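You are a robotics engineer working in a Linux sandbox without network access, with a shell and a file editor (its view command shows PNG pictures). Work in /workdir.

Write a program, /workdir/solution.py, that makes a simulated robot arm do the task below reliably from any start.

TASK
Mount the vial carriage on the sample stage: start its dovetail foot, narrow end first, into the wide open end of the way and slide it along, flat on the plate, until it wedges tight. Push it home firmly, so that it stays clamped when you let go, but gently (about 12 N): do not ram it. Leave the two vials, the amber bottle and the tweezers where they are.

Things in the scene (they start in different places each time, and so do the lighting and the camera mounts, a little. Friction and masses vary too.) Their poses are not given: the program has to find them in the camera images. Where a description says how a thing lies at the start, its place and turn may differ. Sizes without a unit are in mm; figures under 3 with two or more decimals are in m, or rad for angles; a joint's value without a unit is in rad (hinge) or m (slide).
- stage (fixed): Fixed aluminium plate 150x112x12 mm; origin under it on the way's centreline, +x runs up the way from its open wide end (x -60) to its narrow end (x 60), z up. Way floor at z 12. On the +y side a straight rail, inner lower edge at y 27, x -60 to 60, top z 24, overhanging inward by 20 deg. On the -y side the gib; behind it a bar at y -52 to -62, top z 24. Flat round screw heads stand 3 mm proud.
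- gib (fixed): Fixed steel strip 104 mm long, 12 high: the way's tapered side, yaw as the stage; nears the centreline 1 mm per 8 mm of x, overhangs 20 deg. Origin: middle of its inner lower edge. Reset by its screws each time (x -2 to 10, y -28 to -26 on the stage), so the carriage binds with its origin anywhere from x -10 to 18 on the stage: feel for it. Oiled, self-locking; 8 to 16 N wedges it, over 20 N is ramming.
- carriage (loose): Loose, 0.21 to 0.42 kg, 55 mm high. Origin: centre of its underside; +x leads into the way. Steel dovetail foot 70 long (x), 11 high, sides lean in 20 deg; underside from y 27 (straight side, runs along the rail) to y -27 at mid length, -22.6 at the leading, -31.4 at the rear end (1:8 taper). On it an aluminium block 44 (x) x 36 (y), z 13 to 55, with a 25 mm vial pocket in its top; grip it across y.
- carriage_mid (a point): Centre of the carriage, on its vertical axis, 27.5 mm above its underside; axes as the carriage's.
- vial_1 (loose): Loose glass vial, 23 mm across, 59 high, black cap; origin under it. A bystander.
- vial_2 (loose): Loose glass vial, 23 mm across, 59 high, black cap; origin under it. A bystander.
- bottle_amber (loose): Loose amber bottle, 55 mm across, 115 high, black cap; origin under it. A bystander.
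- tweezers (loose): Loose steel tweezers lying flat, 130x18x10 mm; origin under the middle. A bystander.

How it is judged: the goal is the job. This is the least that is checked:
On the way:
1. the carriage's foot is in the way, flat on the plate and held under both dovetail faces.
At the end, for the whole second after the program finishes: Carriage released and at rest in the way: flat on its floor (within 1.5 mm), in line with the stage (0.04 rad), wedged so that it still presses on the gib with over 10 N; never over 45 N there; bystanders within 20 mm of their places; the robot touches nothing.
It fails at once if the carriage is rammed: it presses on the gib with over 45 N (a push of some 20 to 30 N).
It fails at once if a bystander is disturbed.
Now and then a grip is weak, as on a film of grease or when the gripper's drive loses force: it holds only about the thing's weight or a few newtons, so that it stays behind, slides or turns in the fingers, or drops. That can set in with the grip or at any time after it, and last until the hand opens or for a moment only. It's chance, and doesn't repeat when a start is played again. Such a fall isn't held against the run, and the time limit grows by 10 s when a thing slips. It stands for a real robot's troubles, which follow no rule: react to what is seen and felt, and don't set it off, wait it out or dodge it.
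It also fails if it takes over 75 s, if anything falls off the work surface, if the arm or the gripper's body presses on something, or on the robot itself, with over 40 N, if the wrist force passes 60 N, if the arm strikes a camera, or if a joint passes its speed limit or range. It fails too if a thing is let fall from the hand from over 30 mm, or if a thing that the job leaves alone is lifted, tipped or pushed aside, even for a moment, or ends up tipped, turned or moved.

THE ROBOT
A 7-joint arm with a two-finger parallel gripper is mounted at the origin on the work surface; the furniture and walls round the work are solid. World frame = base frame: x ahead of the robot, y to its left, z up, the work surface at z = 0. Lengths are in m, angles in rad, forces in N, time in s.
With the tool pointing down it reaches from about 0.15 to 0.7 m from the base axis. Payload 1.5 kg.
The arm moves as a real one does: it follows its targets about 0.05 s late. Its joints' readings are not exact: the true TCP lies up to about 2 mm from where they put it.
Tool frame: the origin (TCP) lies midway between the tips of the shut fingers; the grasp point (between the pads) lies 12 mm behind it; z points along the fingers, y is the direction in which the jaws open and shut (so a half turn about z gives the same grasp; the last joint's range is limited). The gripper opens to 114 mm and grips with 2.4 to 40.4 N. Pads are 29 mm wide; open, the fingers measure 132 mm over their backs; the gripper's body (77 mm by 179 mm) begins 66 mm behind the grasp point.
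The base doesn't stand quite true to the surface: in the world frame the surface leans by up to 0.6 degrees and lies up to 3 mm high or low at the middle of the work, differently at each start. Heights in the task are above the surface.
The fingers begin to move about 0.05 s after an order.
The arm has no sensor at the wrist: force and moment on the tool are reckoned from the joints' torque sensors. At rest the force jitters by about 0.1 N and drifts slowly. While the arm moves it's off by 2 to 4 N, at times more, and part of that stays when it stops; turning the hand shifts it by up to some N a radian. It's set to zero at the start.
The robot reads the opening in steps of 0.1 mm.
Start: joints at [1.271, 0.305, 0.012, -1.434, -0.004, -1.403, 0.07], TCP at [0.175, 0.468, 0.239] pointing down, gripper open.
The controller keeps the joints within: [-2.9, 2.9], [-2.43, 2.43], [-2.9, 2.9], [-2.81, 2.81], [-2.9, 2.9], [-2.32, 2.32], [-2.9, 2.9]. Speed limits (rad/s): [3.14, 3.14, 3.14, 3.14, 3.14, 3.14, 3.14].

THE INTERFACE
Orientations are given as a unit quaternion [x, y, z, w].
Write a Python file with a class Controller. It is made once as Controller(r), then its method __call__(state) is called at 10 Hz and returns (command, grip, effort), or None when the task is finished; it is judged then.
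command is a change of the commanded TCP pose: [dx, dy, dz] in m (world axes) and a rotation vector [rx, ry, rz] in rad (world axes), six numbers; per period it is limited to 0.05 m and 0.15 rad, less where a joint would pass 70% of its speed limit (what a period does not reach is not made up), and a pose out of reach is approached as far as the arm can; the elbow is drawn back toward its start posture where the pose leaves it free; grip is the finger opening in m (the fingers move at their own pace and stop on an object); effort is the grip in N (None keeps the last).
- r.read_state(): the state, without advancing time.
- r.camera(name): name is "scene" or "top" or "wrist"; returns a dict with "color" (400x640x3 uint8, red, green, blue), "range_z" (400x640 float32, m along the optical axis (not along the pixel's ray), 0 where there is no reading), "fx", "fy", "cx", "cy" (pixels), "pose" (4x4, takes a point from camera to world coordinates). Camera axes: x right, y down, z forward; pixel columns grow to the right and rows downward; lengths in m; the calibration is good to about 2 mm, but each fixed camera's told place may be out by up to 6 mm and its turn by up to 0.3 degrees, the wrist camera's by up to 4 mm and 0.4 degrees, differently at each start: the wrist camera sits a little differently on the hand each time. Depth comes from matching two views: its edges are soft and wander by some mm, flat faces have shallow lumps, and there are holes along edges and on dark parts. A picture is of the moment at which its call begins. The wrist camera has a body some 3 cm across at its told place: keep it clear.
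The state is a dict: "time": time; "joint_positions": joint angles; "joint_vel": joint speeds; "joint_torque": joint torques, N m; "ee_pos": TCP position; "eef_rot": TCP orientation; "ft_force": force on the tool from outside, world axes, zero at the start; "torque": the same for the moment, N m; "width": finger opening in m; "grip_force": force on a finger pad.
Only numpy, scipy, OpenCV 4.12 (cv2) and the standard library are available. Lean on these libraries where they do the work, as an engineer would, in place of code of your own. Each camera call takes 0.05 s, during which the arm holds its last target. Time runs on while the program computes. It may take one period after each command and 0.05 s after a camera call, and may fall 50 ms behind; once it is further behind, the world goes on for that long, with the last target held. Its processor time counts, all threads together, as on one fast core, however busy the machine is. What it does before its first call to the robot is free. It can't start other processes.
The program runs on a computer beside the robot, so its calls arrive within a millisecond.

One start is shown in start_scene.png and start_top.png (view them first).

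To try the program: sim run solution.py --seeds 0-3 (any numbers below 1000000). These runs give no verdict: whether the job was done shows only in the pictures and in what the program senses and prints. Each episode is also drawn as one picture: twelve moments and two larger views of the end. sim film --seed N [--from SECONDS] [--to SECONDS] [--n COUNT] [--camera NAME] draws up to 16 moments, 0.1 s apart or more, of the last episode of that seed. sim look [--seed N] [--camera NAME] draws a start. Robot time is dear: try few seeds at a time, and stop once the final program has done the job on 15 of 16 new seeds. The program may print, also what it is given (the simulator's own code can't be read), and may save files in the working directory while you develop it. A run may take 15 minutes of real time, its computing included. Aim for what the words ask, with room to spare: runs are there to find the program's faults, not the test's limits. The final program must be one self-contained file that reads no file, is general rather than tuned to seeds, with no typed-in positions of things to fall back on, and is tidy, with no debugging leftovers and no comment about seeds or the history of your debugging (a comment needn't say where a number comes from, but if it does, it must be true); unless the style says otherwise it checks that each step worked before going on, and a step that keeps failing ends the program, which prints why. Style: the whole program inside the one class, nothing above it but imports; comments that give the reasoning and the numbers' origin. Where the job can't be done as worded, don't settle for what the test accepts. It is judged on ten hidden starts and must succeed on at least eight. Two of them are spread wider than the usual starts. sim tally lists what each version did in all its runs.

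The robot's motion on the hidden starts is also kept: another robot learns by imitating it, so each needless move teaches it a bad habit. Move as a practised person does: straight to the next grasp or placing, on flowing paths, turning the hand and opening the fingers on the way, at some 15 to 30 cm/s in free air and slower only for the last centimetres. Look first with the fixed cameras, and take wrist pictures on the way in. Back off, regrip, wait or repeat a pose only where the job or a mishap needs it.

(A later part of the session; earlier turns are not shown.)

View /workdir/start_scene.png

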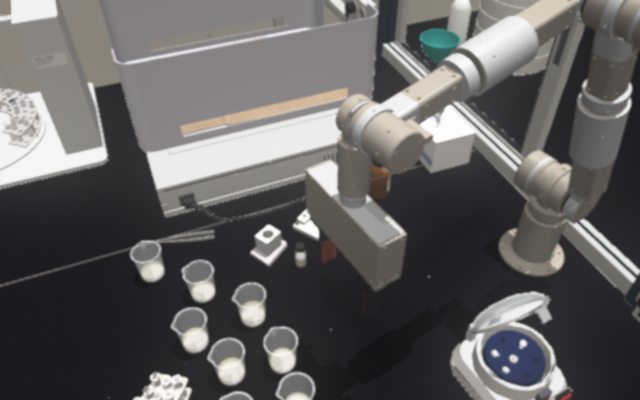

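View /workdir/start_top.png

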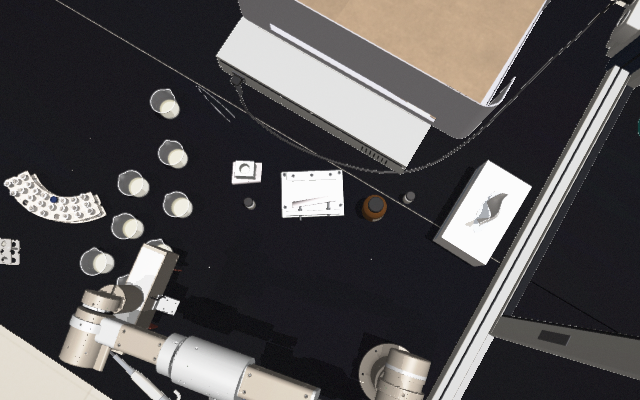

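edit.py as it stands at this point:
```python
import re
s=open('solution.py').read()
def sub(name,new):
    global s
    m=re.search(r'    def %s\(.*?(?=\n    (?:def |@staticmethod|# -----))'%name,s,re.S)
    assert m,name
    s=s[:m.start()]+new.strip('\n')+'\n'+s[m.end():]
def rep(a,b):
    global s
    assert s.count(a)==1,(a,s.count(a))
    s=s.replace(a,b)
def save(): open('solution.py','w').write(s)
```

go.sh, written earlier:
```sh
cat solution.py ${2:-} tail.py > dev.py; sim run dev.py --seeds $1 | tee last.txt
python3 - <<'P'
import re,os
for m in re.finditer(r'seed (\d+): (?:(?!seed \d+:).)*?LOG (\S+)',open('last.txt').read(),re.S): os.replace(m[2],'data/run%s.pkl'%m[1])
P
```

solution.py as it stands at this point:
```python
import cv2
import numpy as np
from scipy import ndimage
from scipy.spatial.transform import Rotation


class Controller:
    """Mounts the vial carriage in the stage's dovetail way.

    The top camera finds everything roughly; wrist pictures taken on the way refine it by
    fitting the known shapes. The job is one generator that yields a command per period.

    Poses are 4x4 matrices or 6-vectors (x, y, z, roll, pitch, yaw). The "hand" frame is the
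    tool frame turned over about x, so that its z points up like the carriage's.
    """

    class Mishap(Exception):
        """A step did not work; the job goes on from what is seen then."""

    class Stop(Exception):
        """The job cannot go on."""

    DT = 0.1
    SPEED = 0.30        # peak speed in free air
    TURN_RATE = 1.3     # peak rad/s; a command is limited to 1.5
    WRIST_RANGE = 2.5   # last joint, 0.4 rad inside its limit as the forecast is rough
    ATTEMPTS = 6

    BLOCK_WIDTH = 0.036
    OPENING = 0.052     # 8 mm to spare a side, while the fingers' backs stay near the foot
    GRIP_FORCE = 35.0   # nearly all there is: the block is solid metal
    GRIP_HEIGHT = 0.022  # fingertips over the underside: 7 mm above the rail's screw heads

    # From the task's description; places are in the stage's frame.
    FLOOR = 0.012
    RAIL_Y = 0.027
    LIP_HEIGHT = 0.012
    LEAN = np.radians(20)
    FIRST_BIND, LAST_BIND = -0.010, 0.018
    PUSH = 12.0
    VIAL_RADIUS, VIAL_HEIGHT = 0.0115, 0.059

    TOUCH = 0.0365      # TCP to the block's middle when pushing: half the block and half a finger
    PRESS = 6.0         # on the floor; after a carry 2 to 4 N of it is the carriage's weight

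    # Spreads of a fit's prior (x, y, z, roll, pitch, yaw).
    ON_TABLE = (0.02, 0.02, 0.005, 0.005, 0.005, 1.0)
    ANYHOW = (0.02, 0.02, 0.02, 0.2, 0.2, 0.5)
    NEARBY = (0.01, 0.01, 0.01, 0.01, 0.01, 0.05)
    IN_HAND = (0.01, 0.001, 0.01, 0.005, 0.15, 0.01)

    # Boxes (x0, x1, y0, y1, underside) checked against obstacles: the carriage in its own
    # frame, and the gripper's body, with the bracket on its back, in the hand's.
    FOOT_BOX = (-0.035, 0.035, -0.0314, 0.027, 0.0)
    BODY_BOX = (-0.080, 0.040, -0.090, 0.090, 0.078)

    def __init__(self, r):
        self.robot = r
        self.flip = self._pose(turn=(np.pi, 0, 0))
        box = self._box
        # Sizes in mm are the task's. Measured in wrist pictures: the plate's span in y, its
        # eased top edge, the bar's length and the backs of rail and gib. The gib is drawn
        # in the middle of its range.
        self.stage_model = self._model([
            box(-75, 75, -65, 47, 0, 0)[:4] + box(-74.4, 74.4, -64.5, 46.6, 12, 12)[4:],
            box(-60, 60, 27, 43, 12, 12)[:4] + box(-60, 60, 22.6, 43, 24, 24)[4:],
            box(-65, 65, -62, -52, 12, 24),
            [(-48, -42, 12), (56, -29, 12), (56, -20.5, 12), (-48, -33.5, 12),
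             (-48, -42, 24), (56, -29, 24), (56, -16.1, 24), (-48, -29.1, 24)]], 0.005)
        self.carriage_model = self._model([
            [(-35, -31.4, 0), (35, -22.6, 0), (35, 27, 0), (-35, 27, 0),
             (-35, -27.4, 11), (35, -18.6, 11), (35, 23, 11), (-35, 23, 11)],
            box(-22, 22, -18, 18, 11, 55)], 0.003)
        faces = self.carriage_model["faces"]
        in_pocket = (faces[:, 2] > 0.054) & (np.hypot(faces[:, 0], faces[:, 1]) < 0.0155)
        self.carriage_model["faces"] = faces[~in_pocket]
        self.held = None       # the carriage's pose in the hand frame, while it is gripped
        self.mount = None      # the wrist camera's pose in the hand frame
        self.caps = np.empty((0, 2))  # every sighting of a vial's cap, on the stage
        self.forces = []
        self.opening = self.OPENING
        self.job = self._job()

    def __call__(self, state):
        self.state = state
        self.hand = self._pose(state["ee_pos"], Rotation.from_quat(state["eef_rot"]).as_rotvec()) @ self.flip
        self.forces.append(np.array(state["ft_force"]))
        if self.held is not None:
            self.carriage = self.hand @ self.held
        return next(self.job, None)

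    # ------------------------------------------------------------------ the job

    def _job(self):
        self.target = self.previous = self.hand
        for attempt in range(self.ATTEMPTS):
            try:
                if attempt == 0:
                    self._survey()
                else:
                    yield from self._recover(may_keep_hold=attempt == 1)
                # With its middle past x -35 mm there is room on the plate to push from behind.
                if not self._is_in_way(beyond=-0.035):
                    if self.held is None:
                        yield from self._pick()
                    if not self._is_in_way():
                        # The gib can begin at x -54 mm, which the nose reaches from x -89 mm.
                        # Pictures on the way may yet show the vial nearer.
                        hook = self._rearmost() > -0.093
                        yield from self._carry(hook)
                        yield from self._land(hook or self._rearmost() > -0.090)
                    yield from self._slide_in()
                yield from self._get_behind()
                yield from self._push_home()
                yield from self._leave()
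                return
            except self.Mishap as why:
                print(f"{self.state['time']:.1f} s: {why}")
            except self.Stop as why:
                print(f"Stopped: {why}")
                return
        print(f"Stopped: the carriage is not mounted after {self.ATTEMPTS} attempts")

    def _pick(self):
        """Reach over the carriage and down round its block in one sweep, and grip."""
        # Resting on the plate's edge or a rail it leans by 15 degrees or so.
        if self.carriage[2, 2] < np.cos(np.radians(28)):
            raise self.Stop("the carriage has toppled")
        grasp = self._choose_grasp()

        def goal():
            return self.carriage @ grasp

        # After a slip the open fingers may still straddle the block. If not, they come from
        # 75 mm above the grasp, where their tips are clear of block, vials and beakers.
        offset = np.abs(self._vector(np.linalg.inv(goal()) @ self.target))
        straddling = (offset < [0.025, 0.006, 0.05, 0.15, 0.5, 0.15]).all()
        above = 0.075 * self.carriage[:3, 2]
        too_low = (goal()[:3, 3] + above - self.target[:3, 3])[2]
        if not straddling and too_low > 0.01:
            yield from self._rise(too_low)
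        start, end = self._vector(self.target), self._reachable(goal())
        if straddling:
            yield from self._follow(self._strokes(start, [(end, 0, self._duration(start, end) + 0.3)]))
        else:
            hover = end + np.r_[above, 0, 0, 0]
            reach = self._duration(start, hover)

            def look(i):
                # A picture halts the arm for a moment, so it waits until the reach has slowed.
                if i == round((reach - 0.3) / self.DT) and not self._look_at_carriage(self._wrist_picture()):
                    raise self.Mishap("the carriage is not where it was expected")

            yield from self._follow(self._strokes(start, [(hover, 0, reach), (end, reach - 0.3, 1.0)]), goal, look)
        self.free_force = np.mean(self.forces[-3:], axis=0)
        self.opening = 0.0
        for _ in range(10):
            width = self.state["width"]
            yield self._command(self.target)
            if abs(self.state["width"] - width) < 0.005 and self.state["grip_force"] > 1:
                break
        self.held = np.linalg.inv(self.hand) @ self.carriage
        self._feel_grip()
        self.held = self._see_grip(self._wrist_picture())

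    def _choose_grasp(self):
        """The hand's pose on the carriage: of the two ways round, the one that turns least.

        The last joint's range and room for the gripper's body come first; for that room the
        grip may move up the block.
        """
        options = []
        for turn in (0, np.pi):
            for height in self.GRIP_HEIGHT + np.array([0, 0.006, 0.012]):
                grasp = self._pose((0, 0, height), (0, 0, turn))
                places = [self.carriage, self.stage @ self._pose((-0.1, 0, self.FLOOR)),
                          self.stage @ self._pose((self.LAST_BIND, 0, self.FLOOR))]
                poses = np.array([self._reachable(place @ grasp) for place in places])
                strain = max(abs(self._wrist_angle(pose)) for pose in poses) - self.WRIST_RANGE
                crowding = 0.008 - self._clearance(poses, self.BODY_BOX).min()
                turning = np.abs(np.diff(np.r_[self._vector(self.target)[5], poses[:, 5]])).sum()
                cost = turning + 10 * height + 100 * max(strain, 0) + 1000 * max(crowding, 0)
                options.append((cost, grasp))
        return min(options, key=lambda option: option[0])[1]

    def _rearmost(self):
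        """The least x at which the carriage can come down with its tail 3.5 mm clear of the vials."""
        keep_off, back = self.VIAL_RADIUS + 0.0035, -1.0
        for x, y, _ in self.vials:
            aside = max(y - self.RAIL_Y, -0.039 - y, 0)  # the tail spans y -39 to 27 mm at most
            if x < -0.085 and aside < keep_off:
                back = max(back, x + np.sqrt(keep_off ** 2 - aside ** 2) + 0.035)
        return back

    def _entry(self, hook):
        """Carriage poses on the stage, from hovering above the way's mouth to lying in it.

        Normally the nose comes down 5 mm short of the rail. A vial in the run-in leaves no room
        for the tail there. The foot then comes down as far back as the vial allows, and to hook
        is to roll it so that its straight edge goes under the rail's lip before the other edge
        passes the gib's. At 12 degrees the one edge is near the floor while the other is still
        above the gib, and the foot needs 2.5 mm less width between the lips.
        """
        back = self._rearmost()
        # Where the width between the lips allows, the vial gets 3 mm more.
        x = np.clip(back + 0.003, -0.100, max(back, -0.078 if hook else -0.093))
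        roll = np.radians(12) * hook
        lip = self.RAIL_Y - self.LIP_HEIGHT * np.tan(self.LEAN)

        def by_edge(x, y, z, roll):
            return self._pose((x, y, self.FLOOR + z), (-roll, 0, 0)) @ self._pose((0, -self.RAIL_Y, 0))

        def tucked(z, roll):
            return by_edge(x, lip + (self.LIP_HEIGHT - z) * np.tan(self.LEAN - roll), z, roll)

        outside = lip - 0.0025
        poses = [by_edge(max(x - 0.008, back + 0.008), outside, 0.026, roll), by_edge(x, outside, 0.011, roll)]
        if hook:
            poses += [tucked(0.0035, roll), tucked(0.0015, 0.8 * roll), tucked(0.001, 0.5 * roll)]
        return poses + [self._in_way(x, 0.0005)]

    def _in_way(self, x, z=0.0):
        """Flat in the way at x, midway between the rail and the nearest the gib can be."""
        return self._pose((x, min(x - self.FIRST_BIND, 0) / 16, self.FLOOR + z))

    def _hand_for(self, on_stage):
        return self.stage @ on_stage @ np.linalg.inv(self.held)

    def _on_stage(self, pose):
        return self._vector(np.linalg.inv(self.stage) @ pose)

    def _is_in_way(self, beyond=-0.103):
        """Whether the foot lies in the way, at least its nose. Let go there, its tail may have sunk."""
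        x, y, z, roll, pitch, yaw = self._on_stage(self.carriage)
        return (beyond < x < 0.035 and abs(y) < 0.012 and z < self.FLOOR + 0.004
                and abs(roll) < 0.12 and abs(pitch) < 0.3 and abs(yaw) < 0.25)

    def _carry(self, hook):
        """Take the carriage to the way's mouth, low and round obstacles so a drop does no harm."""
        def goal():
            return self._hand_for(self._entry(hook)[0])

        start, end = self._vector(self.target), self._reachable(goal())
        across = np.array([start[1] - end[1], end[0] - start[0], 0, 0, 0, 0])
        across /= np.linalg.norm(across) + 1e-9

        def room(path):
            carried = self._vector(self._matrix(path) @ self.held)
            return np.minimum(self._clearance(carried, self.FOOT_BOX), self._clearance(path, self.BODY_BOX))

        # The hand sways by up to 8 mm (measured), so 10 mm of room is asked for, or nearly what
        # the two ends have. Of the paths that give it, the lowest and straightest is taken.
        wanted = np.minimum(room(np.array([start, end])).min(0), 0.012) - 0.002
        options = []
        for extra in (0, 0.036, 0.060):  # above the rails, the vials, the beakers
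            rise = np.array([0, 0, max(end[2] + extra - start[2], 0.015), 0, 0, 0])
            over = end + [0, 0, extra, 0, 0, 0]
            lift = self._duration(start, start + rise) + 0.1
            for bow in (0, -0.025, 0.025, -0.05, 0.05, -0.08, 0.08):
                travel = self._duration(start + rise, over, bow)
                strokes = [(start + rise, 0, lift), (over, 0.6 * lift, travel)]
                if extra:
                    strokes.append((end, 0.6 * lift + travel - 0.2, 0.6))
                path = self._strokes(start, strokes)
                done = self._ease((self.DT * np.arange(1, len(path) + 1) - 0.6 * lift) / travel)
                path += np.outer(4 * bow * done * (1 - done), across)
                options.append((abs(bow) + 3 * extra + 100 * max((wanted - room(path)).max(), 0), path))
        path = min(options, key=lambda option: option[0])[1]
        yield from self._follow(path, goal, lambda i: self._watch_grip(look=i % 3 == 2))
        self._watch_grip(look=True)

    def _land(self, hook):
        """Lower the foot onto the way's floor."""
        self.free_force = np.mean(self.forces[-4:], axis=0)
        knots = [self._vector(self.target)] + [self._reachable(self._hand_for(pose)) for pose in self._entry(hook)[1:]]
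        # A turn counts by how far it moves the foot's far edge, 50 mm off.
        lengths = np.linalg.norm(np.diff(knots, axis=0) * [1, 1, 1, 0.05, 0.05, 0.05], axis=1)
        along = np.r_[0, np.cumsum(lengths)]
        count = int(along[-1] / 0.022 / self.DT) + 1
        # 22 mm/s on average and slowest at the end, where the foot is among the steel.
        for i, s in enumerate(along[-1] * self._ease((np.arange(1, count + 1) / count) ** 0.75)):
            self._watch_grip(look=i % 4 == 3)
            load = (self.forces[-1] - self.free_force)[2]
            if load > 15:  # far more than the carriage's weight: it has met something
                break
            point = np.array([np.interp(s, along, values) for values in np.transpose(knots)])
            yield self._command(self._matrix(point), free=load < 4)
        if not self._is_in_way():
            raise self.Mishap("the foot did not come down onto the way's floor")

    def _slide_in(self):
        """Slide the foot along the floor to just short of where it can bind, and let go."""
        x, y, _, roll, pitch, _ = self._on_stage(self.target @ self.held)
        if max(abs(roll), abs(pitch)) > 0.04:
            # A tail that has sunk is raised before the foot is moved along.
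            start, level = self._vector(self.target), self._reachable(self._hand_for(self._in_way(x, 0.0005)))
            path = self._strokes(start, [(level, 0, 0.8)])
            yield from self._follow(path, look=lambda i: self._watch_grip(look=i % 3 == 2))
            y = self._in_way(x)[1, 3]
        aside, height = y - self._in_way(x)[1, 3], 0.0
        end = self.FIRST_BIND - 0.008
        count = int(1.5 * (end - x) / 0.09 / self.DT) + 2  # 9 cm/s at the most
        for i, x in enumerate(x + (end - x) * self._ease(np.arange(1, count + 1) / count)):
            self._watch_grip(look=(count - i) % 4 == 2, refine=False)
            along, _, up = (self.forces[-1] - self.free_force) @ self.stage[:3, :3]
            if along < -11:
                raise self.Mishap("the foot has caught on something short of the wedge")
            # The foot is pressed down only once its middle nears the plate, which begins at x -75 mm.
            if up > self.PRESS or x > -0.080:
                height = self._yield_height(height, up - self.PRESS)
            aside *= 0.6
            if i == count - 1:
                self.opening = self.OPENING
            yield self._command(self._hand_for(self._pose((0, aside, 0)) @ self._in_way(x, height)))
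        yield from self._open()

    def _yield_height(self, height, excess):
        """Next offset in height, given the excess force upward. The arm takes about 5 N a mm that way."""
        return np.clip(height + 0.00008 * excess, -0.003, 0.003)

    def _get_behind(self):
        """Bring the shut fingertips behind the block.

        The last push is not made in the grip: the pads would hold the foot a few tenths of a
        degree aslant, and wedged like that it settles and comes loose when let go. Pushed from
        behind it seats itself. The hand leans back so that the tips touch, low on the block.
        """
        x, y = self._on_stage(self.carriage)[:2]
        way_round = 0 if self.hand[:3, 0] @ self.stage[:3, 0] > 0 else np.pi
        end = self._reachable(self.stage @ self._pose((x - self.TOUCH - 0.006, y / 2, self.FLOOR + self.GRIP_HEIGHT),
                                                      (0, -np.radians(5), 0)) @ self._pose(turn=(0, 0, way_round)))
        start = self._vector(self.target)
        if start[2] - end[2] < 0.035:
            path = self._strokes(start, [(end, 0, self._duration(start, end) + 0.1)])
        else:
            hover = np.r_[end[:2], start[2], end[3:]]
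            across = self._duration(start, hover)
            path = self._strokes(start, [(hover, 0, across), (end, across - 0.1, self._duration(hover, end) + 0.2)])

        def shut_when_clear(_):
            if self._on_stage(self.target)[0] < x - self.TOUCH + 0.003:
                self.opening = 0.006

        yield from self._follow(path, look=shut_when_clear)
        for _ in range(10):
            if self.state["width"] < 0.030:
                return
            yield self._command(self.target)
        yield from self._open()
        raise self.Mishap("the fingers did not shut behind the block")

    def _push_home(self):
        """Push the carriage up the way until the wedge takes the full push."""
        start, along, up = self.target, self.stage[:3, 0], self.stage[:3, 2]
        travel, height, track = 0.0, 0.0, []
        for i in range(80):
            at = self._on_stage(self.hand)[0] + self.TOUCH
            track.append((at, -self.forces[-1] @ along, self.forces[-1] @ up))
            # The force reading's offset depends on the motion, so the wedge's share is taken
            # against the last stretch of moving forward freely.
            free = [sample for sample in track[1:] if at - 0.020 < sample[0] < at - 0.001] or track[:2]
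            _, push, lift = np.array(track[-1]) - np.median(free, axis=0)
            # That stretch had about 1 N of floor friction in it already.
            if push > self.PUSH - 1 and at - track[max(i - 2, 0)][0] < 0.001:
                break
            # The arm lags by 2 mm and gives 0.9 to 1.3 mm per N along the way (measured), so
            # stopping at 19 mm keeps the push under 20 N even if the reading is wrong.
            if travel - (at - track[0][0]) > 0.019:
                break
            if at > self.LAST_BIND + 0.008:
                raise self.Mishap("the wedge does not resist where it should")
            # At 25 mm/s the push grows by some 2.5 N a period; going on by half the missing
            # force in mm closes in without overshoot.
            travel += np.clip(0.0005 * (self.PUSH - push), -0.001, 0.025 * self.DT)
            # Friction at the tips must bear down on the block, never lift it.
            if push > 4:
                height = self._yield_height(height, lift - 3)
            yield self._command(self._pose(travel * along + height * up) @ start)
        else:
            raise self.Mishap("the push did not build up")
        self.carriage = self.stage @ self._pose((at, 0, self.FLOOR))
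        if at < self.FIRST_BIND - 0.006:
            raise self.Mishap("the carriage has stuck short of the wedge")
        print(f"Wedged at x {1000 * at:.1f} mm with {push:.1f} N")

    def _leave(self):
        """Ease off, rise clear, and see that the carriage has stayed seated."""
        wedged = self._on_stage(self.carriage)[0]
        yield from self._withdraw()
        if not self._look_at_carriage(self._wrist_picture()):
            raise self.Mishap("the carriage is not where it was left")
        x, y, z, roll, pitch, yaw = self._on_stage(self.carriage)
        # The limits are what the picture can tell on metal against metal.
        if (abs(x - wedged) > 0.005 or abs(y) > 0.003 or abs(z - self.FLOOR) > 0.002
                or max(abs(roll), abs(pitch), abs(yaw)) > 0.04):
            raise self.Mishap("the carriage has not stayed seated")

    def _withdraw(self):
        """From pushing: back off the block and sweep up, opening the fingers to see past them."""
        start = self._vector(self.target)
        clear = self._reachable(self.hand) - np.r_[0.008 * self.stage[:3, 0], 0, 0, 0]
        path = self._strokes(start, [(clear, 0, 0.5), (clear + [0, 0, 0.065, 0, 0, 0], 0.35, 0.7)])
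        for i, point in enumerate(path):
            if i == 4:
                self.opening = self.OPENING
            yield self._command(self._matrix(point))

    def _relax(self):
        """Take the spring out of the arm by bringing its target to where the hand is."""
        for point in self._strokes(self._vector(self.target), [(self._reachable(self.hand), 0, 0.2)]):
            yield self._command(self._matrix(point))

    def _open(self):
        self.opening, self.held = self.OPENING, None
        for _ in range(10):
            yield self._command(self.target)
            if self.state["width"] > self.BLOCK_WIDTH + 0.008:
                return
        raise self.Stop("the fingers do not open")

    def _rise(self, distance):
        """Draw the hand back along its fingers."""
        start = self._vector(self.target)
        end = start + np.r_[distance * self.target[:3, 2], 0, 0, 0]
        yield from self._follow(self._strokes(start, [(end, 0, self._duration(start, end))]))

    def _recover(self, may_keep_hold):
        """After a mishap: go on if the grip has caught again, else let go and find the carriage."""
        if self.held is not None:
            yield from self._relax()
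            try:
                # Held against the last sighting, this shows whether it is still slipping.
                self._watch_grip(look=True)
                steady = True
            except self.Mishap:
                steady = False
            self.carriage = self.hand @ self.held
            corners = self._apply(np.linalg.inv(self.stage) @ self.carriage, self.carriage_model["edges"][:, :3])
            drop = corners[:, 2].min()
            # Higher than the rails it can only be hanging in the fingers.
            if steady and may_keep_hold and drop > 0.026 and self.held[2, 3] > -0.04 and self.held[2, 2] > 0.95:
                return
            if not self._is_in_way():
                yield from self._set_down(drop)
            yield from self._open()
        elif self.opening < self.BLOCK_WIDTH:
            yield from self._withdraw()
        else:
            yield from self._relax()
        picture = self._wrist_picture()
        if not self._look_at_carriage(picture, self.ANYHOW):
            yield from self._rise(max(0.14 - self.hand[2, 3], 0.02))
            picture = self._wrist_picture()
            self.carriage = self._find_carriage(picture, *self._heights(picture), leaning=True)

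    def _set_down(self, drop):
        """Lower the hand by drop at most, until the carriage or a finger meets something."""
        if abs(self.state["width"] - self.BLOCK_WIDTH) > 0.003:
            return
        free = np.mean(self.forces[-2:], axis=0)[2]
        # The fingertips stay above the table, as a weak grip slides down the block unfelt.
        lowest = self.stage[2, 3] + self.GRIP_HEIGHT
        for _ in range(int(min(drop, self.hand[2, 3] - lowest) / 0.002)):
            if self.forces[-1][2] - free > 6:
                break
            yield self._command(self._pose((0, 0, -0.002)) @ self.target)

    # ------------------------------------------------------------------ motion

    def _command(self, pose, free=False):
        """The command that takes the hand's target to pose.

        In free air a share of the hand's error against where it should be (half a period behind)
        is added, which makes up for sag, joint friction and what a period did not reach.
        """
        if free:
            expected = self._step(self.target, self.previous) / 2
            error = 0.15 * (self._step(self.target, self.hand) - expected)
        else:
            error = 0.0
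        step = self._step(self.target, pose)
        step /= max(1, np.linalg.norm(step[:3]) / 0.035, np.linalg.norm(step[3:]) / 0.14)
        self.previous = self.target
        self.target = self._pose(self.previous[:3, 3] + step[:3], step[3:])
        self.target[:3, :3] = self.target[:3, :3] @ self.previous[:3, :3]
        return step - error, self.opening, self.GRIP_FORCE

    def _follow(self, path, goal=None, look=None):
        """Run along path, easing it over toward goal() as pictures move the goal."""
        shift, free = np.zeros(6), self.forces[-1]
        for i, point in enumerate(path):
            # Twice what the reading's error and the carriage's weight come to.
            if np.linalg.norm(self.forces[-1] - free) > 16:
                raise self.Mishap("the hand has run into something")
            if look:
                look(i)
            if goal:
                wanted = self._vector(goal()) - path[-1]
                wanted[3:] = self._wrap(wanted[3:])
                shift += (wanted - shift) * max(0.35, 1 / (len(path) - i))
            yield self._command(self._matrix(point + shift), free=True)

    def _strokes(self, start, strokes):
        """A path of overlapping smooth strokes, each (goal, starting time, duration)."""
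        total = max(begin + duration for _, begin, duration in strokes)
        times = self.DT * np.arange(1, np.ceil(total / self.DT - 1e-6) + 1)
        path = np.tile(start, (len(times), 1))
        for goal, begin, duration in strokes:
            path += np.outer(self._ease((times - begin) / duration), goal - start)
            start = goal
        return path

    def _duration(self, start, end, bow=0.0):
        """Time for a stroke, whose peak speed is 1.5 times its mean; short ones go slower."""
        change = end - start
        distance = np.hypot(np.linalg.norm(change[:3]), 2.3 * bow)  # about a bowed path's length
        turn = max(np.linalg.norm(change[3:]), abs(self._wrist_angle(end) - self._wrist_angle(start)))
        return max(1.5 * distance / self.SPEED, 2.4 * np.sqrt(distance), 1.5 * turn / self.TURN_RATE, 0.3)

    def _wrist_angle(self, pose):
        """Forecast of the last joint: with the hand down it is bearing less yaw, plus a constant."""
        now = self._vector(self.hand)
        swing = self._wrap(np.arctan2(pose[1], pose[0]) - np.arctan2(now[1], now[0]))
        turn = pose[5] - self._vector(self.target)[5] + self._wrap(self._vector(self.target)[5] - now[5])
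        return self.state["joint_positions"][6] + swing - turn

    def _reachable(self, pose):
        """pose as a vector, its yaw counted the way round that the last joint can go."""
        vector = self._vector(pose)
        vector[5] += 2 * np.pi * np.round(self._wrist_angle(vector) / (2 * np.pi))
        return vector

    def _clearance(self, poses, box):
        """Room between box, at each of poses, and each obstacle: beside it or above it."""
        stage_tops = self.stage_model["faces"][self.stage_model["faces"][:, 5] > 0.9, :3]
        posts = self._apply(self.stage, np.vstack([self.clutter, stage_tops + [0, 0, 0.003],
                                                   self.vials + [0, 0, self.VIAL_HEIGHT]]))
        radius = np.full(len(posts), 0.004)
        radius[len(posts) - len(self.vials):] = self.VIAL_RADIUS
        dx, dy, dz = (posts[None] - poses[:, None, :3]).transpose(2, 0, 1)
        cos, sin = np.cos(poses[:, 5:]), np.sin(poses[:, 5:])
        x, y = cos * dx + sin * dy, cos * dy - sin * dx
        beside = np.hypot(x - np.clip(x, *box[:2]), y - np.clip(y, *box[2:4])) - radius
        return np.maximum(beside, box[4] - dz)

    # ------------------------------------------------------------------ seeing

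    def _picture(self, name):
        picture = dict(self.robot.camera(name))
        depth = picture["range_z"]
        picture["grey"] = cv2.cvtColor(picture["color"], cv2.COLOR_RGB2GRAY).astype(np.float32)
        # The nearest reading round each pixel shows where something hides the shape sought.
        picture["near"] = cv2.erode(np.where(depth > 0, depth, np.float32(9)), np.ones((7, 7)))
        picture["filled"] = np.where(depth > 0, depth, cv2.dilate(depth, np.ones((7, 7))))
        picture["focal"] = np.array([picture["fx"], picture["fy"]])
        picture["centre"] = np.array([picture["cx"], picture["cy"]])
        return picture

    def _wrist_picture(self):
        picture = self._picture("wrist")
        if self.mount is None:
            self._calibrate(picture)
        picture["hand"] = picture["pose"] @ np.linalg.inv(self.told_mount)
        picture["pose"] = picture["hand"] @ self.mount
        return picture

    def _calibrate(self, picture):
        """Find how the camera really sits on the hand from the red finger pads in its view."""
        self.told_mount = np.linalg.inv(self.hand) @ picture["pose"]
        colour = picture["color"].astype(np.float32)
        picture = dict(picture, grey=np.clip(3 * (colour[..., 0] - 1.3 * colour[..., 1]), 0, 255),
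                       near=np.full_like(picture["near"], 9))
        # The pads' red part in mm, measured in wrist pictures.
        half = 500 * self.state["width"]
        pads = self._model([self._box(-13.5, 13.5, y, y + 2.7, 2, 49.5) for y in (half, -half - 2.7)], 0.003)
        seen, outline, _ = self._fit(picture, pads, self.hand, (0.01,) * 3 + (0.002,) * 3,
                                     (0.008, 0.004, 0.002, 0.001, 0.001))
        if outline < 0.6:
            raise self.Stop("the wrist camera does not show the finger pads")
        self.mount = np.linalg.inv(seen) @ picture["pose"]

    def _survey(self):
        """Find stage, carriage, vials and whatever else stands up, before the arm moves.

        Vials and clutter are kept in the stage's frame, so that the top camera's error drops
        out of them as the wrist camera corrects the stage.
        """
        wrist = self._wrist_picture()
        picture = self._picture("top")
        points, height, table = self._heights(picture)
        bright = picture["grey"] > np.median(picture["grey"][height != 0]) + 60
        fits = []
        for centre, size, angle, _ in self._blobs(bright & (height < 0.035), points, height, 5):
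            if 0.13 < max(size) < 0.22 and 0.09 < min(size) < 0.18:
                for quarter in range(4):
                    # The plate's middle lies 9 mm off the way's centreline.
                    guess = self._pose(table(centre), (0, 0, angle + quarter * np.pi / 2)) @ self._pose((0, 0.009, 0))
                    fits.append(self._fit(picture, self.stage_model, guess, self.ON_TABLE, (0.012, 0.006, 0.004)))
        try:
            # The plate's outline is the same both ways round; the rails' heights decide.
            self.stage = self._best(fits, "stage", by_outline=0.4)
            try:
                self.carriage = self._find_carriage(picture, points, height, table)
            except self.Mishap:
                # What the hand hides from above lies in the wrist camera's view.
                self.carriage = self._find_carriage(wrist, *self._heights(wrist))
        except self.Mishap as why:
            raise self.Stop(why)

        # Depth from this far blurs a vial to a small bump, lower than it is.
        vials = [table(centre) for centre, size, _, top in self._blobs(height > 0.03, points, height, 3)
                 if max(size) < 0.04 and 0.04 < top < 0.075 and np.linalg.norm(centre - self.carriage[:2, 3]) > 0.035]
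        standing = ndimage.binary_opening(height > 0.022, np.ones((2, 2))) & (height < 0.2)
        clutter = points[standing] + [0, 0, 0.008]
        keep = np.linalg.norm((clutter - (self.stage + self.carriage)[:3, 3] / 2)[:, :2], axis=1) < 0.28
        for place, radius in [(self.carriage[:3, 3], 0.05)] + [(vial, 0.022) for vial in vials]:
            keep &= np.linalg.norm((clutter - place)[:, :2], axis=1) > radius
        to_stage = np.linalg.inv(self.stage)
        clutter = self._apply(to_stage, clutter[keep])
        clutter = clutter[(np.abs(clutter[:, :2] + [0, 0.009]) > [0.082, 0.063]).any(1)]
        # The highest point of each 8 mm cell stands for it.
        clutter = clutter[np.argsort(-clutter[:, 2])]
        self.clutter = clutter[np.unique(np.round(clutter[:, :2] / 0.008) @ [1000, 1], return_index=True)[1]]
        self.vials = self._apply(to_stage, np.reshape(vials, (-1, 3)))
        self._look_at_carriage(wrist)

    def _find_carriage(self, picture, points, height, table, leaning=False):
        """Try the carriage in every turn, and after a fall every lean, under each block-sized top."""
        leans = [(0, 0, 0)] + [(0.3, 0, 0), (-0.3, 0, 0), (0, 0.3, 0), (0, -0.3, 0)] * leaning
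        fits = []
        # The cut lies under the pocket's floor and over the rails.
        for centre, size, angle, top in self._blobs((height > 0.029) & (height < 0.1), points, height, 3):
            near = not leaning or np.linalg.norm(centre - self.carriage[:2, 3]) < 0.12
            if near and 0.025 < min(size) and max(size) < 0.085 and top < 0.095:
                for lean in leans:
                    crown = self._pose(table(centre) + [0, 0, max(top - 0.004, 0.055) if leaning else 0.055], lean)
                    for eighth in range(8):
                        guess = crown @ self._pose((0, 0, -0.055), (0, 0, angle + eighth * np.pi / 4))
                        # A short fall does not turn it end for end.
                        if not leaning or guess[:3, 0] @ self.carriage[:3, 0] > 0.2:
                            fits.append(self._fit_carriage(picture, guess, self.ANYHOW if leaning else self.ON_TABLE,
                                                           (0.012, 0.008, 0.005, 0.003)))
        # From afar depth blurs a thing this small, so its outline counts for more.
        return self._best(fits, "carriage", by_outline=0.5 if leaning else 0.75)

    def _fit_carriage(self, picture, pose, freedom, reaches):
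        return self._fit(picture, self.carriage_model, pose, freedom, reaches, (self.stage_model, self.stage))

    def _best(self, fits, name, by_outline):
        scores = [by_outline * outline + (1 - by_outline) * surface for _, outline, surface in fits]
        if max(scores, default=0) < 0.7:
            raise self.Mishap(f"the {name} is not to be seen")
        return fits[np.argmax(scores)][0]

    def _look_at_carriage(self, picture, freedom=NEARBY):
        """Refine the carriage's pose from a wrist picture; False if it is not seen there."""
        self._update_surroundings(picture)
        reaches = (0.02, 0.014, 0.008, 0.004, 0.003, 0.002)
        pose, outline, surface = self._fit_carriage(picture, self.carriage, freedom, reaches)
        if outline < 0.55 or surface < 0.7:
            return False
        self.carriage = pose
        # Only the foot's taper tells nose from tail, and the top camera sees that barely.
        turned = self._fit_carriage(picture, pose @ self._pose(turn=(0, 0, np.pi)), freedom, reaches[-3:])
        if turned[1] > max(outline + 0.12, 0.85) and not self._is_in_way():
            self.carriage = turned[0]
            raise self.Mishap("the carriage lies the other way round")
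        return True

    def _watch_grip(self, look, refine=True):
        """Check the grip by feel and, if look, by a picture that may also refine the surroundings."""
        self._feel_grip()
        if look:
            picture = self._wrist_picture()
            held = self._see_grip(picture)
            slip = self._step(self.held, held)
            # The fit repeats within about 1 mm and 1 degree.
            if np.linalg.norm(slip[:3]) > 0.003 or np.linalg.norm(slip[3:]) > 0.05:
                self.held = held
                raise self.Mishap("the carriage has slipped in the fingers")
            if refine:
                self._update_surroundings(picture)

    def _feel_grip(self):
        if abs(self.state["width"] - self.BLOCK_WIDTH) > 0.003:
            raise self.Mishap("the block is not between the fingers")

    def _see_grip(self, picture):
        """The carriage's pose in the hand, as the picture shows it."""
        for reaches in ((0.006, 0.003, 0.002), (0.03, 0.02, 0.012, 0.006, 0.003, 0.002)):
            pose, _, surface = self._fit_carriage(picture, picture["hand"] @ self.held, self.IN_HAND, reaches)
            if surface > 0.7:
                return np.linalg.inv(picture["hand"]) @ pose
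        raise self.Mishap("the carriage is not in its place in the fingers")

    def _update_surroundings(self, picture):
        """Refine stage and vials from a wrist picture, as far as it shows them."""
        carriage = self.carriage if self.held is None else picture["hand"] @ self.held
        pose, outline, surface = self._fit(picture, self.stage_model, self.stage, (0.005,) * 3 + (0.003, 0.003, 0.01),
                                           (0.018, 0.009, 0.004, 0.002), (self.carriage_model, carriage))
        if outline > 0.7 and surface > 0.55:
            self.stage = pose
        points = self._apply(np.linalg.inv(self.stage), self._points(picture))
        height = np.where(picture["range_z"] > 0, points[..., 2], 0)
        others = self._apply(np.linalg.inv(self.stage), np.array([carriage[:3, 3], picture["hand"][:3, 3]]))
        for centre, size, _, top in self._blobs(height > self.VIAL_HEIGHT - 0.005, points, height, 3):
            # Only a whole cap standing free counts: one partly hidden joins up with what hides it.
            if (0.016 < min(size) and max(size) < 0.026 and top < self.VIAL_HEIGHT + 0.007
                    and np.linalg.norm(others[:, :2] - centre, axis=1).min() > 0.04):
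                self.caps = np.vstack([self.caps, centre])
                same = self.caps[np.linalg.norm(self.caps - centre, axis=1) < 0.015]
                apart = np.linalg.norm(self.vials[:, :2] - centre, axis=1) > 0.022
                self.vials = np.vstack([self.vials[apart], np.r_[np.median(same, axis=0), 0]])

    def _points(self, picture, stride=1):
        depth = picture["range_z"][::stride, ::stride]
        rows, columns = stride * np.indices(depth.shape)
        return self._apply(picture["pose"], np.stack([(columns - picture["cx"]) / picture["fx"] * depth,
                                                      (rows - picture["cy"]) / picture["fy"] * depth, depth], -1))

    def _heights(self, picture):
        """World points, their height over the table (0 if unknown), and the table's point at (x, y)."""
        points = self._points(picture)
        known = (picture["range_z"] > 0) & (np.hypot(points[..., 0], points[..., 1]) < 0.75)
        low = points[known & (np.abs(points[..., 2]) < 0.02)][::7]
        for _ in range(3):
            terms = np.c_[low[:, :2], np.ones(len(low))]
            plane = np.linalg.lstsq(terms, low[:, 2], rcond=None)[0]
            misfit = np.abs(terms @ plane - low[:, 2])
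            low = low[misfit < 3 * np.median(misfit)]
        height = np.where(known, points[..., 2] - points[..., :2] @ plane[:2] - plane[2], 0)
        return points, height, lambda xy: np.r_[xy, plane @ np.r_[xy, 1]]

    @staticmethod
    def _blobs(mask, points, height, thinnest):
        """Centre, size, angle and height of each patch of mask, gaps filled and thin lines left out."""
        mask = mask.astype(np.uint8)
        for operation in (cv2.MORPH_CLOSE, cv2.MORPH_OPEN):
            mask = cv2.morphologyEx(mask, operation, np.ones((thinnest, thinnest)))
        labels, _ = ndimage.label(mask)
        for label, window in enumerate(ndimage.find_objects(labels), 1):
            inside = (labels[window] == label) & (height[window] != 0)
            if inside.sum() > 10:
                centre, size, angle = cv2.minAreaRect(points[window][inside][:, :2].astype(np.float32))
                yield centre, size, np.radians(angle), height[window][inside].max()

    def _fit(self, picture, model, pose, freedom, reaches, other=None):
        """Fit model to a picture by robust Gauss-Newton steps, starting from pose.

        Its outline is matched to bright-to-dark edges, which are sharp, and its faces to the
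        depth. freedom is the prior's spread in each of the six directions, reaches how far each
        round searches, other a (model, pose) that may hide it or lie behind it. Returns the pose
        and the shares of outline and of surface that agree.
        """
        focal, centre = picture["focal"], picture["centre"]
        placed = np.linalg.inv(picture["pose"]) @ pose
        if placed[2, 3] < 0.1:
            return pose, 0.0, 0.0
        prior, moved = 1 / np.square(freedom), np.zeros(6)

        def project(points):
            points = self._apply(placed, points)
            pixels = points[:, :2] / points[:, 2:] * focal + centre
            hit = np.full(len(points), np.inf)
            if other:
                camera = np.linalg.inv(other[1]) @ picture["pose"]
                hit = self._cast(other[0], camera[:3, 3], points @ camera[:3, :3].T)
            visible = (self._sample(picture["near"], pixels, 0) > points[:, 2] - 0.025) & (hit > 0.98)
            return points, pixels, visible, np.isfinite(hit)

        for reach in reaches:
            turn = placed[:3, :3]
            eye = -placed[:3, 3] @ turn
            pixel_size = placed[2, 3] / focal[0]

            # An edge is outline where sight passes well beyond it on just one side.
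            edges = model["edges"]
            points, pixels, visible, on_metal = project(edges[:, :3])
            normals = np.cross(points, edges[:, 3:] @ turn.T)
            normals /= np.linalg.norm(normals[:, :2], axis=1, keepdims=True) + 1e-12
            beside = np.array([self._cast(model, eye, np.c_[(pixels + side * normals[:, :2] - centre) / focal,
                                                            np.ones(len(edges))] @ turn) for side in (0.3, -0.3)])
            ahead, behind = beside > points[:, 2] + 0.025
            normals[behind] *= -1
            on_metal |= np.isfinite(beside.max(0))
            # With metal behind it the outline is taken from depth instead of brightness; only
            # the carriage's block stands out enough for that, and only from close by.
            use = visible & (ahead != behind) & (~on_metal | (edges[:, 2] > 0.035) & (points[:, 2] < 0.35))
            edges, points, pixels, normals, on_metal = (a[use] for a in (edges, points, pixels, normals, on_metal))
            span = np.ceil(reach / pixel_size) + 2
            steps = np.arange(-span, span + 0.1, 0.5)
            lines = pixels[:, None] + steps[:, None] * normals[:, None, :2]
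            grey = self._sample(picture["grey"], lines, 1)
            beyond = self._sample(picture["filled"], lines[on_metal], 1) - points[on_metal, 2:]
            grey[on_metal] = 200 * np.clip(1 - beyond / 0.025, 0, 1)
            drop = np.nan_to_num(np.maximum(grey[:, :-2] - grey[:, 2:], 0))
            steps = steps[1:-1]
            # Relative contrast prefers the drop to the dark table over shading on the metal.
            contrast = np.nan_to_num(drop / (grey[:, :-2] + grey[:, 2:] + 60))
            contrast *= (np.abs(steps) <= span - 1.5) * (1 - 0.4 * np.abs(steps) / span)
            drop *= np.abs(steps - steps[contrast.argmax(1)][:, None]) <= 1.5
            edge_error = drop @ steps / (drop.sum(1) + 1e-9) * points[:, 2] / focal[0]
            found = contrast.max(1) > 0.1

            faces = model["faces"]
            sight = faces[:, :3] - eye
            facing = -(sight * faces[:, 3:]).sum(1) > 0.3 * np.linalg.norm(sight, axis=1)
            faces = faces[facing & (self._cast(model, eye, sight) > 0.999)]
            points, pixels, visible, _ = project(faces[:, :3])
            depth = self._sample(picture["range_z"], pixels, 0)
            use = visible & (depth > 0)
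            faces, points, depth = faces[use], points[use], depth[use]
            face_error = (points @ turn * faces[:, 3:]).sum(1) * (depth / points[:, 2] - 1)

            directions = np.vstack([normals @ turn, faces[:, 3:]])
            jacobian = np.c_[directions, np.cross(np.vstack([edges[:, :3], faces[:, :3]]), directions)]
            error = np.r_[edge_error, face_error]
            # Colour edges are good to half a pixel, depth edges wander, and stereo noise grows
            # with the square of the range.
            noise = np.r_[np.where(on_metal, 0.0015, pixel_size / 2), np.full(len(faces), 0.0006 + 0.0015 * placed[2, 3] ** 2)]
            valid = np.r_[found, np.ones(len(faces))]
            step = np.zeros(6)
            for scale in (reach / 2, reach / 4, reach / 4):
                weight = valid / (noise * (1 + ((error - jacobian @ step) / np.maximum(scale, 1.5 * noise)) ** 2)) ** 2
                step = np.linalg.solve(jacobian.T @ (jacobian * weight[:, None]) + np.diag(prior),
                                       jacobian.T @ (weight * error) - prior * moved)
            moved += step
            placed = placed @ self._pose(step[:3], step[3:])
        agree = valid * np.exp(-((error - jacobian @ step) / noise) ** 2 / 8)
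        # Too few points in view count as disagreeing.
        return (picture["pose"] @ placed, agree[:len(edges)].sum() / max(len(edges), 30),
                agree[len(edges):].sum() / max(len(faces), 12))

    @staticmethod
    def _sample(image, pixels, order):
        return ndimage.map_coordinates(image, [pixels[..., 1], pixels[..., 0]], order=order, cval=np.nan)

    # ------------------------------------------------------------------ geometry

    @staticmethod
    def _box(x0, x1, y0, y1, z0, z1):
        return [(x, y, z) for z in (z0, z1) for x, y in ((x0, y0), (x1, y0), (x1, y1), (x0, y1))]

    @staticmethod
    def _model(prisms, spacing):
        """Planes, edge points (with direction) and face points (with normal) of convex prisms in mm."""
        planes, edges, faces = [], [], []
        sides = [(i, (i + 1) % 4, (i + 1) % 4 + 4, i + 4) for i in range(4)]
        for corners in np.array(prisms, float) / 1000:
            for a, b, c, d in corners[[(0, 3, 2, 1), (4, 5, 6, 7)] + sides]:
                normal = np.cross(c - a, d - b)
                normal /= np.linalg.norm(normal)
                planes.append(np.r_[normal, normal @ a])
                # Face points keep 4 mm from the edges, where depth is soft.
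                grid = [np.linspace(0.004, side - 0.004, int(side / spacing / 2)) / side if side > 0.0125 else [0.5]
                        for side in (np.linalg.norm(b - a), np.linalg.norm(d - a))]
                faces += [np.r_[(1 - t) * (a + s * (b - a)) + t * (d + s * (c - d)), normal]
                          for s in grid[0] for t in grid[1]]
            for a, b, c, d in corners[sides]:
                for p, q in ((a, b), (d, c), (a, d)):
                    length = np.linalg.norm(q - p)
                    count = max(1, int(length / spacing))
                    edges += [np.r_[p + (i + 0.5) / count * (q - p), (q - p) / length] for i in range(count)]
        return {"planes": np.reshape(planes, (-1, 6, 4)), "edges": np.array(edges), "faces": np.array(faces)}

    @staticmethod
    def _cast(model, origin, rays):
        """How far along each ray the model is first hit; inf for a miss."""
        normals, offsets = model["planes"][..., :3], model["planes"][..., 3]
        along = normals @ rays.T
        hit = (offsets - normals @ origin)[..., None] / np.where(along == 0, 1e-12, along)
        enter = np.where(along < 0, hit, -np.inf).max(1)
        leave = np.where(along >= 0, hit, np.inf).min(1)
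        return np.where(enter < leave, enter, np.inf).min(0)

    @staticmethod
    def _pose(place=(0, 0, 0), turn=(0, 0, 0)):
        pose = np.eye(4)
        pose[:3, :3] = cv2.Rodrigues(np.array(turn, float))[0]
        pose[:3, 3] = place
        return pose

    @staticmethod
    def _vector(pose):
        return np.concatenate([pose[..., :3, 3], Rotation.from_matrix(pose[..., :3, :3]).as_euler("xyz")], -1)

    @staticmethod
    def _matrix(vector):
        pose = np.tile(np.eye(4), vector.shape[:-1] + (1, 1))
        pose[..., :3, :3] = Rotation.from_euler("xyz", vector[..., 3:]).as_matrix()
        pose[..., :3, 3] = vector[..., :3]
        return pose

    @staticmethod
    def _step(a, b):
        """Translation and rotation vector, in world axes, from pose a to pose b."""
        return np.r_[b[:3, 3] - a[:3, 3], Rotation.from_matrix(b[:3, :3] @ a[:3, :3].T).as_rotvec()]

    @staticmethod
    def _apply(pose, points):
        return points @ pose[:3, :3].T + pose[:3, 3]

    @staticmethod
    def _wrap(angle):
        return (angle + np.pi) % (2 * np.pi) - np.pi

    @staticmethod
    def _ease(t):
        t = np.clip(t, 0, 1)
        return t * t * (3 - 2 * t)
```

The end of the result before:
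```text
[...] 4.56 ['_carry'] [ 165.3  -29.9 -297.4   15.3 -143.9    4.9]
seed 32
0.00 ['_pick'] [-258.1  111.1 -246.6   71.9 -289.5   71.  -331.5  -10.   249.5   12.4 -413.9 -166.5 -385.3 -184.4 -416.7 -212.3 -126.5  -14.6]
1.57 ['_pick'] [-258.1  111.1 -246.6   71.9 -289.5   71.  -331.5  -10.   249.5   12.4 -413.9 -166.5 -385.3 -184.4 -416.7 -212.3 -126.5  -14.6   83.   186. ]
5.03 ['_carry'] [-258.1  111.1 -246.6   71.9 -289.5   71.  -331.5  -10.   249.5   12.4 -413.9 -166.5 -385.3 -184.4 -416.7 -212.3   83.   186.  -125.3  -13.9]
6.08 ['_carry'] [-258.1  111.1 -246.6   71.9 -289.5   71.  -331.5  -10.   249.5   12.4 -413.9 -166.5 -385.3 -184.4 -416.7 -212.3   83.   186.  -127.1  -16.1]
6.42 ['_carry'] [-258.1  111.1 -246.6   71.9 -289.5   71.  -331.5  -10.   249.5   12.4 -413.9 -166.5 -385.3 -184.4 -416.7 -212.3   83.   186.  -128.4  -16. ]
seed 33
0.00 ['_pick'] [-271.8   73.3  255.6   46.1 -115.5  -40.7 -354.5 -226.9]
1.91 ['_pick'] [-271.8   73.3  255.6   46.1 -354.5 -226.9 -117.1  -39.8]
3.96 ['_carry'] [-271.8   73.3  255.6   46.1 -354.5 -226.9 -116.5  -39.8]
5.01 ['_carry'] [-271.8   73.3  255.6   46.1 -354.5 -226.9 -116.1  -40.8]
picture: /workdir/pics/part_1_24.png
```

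```bash
cd /workdir && cp solution.py data/solution_v19.py && python3 - <<'P'
from edit import *
rep('''        # Where the width between the lips allows, the vial gets 3 mm more.
        x = np.clip(back + 0.003, -0.100, max(back, -0.078 if hook else -0.093))
''','''        # The vial gets 3 mm more for the hand's sway, as far as the width between the lips allows:
        # hooked at x -68 mm the foot has 1 mm to spare with the gib at its nearest.
        first, last = (-0.078, -0.068) if hook else (-0.100, -0.093)
        x = np.clip(back + 0.003, first, max(back, last))
''')
rep('''        Normally the nose comes down 5 mm short of the rail. A vial in the run-in leaves no room
        for the tail there. The foot then comes down as far back as the vial allows, and to hook
        is to roll it so that its straight edge goes under the rail's lip before the other edge
        passes the gib's. At 12 degrees the one edge is near the floor while the other is still
        above the gib, and the foot needs 2.5 mm less width between the lips.
''','''        Normally the nose comes down 5 mm short of the rail. A vial in the run-in leaves no room
        for the tail there. The foot then comes down with its nose already in the wide end, and to
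        hook is to roll it so that its straight edge goes under the rail's lip before the other
        edge passes the gib's. At 12 degrees the one edge is near the floor while the other is
        still above the gib, and the foot needs 2.5 mm less width between the lips.
''')
rep('''        def tucked(z, roll):
            return by_edge(x, lip + (self.LIP_HEIGHT - z) * np.tan(self.LEAN - roll), z, roll)
''','''        def tucked(z, roll):
            # Aimed 1 mm too far, the foot leans on the lip with about 1 N and is guided by it.
            return by_edge(x, lip + 0.001 + (self.LIP_HEIGHT - z) * np.tan(self.LEAN - roll), z, roll)
''')
rep('''        poses = [by_edge(max(x - 0.008, back + 0.008), outside, 0.026, roll), by_edge(x, outside, 0.011, roll)]
''','''        hover = x + 0.005 if hook else max(x - 0.008, back + 0.008)
        poses = [by_edge(hover, outside, 0.026, roll), by_edge(x, outside, 0.011, roll)]
''')
rep('''        # Resting on the plate's edge or a rail it leans by 15 degrees or so.
        if self.carriage[2, 2] < np.cos(np.radians(28)):''','''        # Resting on the plate's edge it leans by some 15 degrees, on a rail by up to 30.
        if self.carriage[2, 2] < np.cos(np.radians(35)):''')
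rep('''            # The foot is pressed down only once its middle nears the plate, which begins at x -75 mm.
            if up > self.PRESS or x > -0.080:''','''            # Pressed down from behind the plate's edge (x -75 mm), the block would turn in the pads.
            if up > self.PRESS or self._on_stage(self.hand)[0] > -0.078:''')
rep('''        free = np.mean(self.forces[-2:], axis=0)[2]
''','''        # It may be touching already, so the reading from before the mishap bounds the free one.
        free = min(self.forces[-1][2], self.free_force[2] + 2)
''')
rep('''    def _points(self, picture, stride=1):
        depth = picture["range_z"][::stride, ::stride]
        rows, columns = stride * np.indices(depth.shape)''','''    def _points(self, picture):
        depth = picture["range_z"]
        rows, columns = np.indices(depth.shape)''')
rep('''            noise = np.r_[np.where(on_metal, 0.0015, pixel_size / 2), np.full(len(faces), 0.0006 + 0.0015 * placed[2, 3] ** 2)]''','''            noise = np.r_[np.where(on_metal, 0.0015, pixel_size / 2),
                          np.full(len(faces), 0.0006 + 0.0015 * placed[2, 3] ** 2)]''')
save()
P
awk 'length>120{print FILENAME": "FNR}' solution.py; tail -15 solution.py; bash go.sh 0,28,32,24 | grep -v LOG; sim tally | tail -2
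```

```text
        """Translation and rotation vector, in world axes, from pose a to pose b."""
        return np.r_[b[:3, 3] - a[:3, 3], Rotation.from_matrix(b[:3, :3] @ a[:3, :3].T).as_rotvec()]

    @staticmethod
    def _apply(pose, points):
        return points @ pose[:3, :3].T + pose[:3, 3]

    @staticmethod
    def _wrap(angle):
        return (angle + np.pi) % (2 * np.pi) - np.pi

    @staticmethod
    def _ease(t):
        t = np.clip(t, 0, 1)
        return t * t * (3 - 2 * t)
seed 0: ran (15.87 s, 0.17 s of it while the program computed)
  peaks (forces smoothed over 0.04 s; joint_speed as a share of its limit): {'wrist_N': 12.75, 'joint_speed': 0.4}
  printed:
    Wedged at x 1.8 mm with 11.4 N
seed 28: ran (15.72 s, 0.17 s of it while the program computed)
  peaks (forces smoothed over 0.04 s; joint_speed as a share of its limit): {'wrist_N': 13.99, 'joint_speed': 0.41}
  printed:
    Wedged at x 3.1 mm with 11.4 N
seed 32: ran (15.26 s, 0.16 s of it while the program computed)
  peaks (forces smoothed over 0.04 s; joint_speed as a share of its limit): {'wrist_N': 11.42, 'joint_speed': 0.43}
  printed:
    Wedged at x -0.6 mm with 12.0 N
seed 24: ran (16.54 s, 0.19 s of it while the program computed)
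  peaks (forces smoothed over 0.04 s; joint_speed as a share of its limit): {'wrist_N': 11.75, 'joint_speed': 0.46}
  printed:
    3.3 s: the carriage has slipped in the fingers
    Wedged at x 3.4 mm with 11.3 N
seed 0 drawn, picture: /workdir/pics/film_72_0.png
seed 24 drawn, picture: /workdir/pics/film_72_24.png
seed 28 drawn, picture: /workdir/pics/film_72_28.png
seed 32 drawn, picture: /workdir/pics/film_72_32.png
4 run
version 20, dev.py: 4 runs, on seeds 0,24,28,32; peak wrist force 14 N, highest fall 0 mm, largest shift of a thing to be left alone 1 mm
The program as it stands hasn't run.
```

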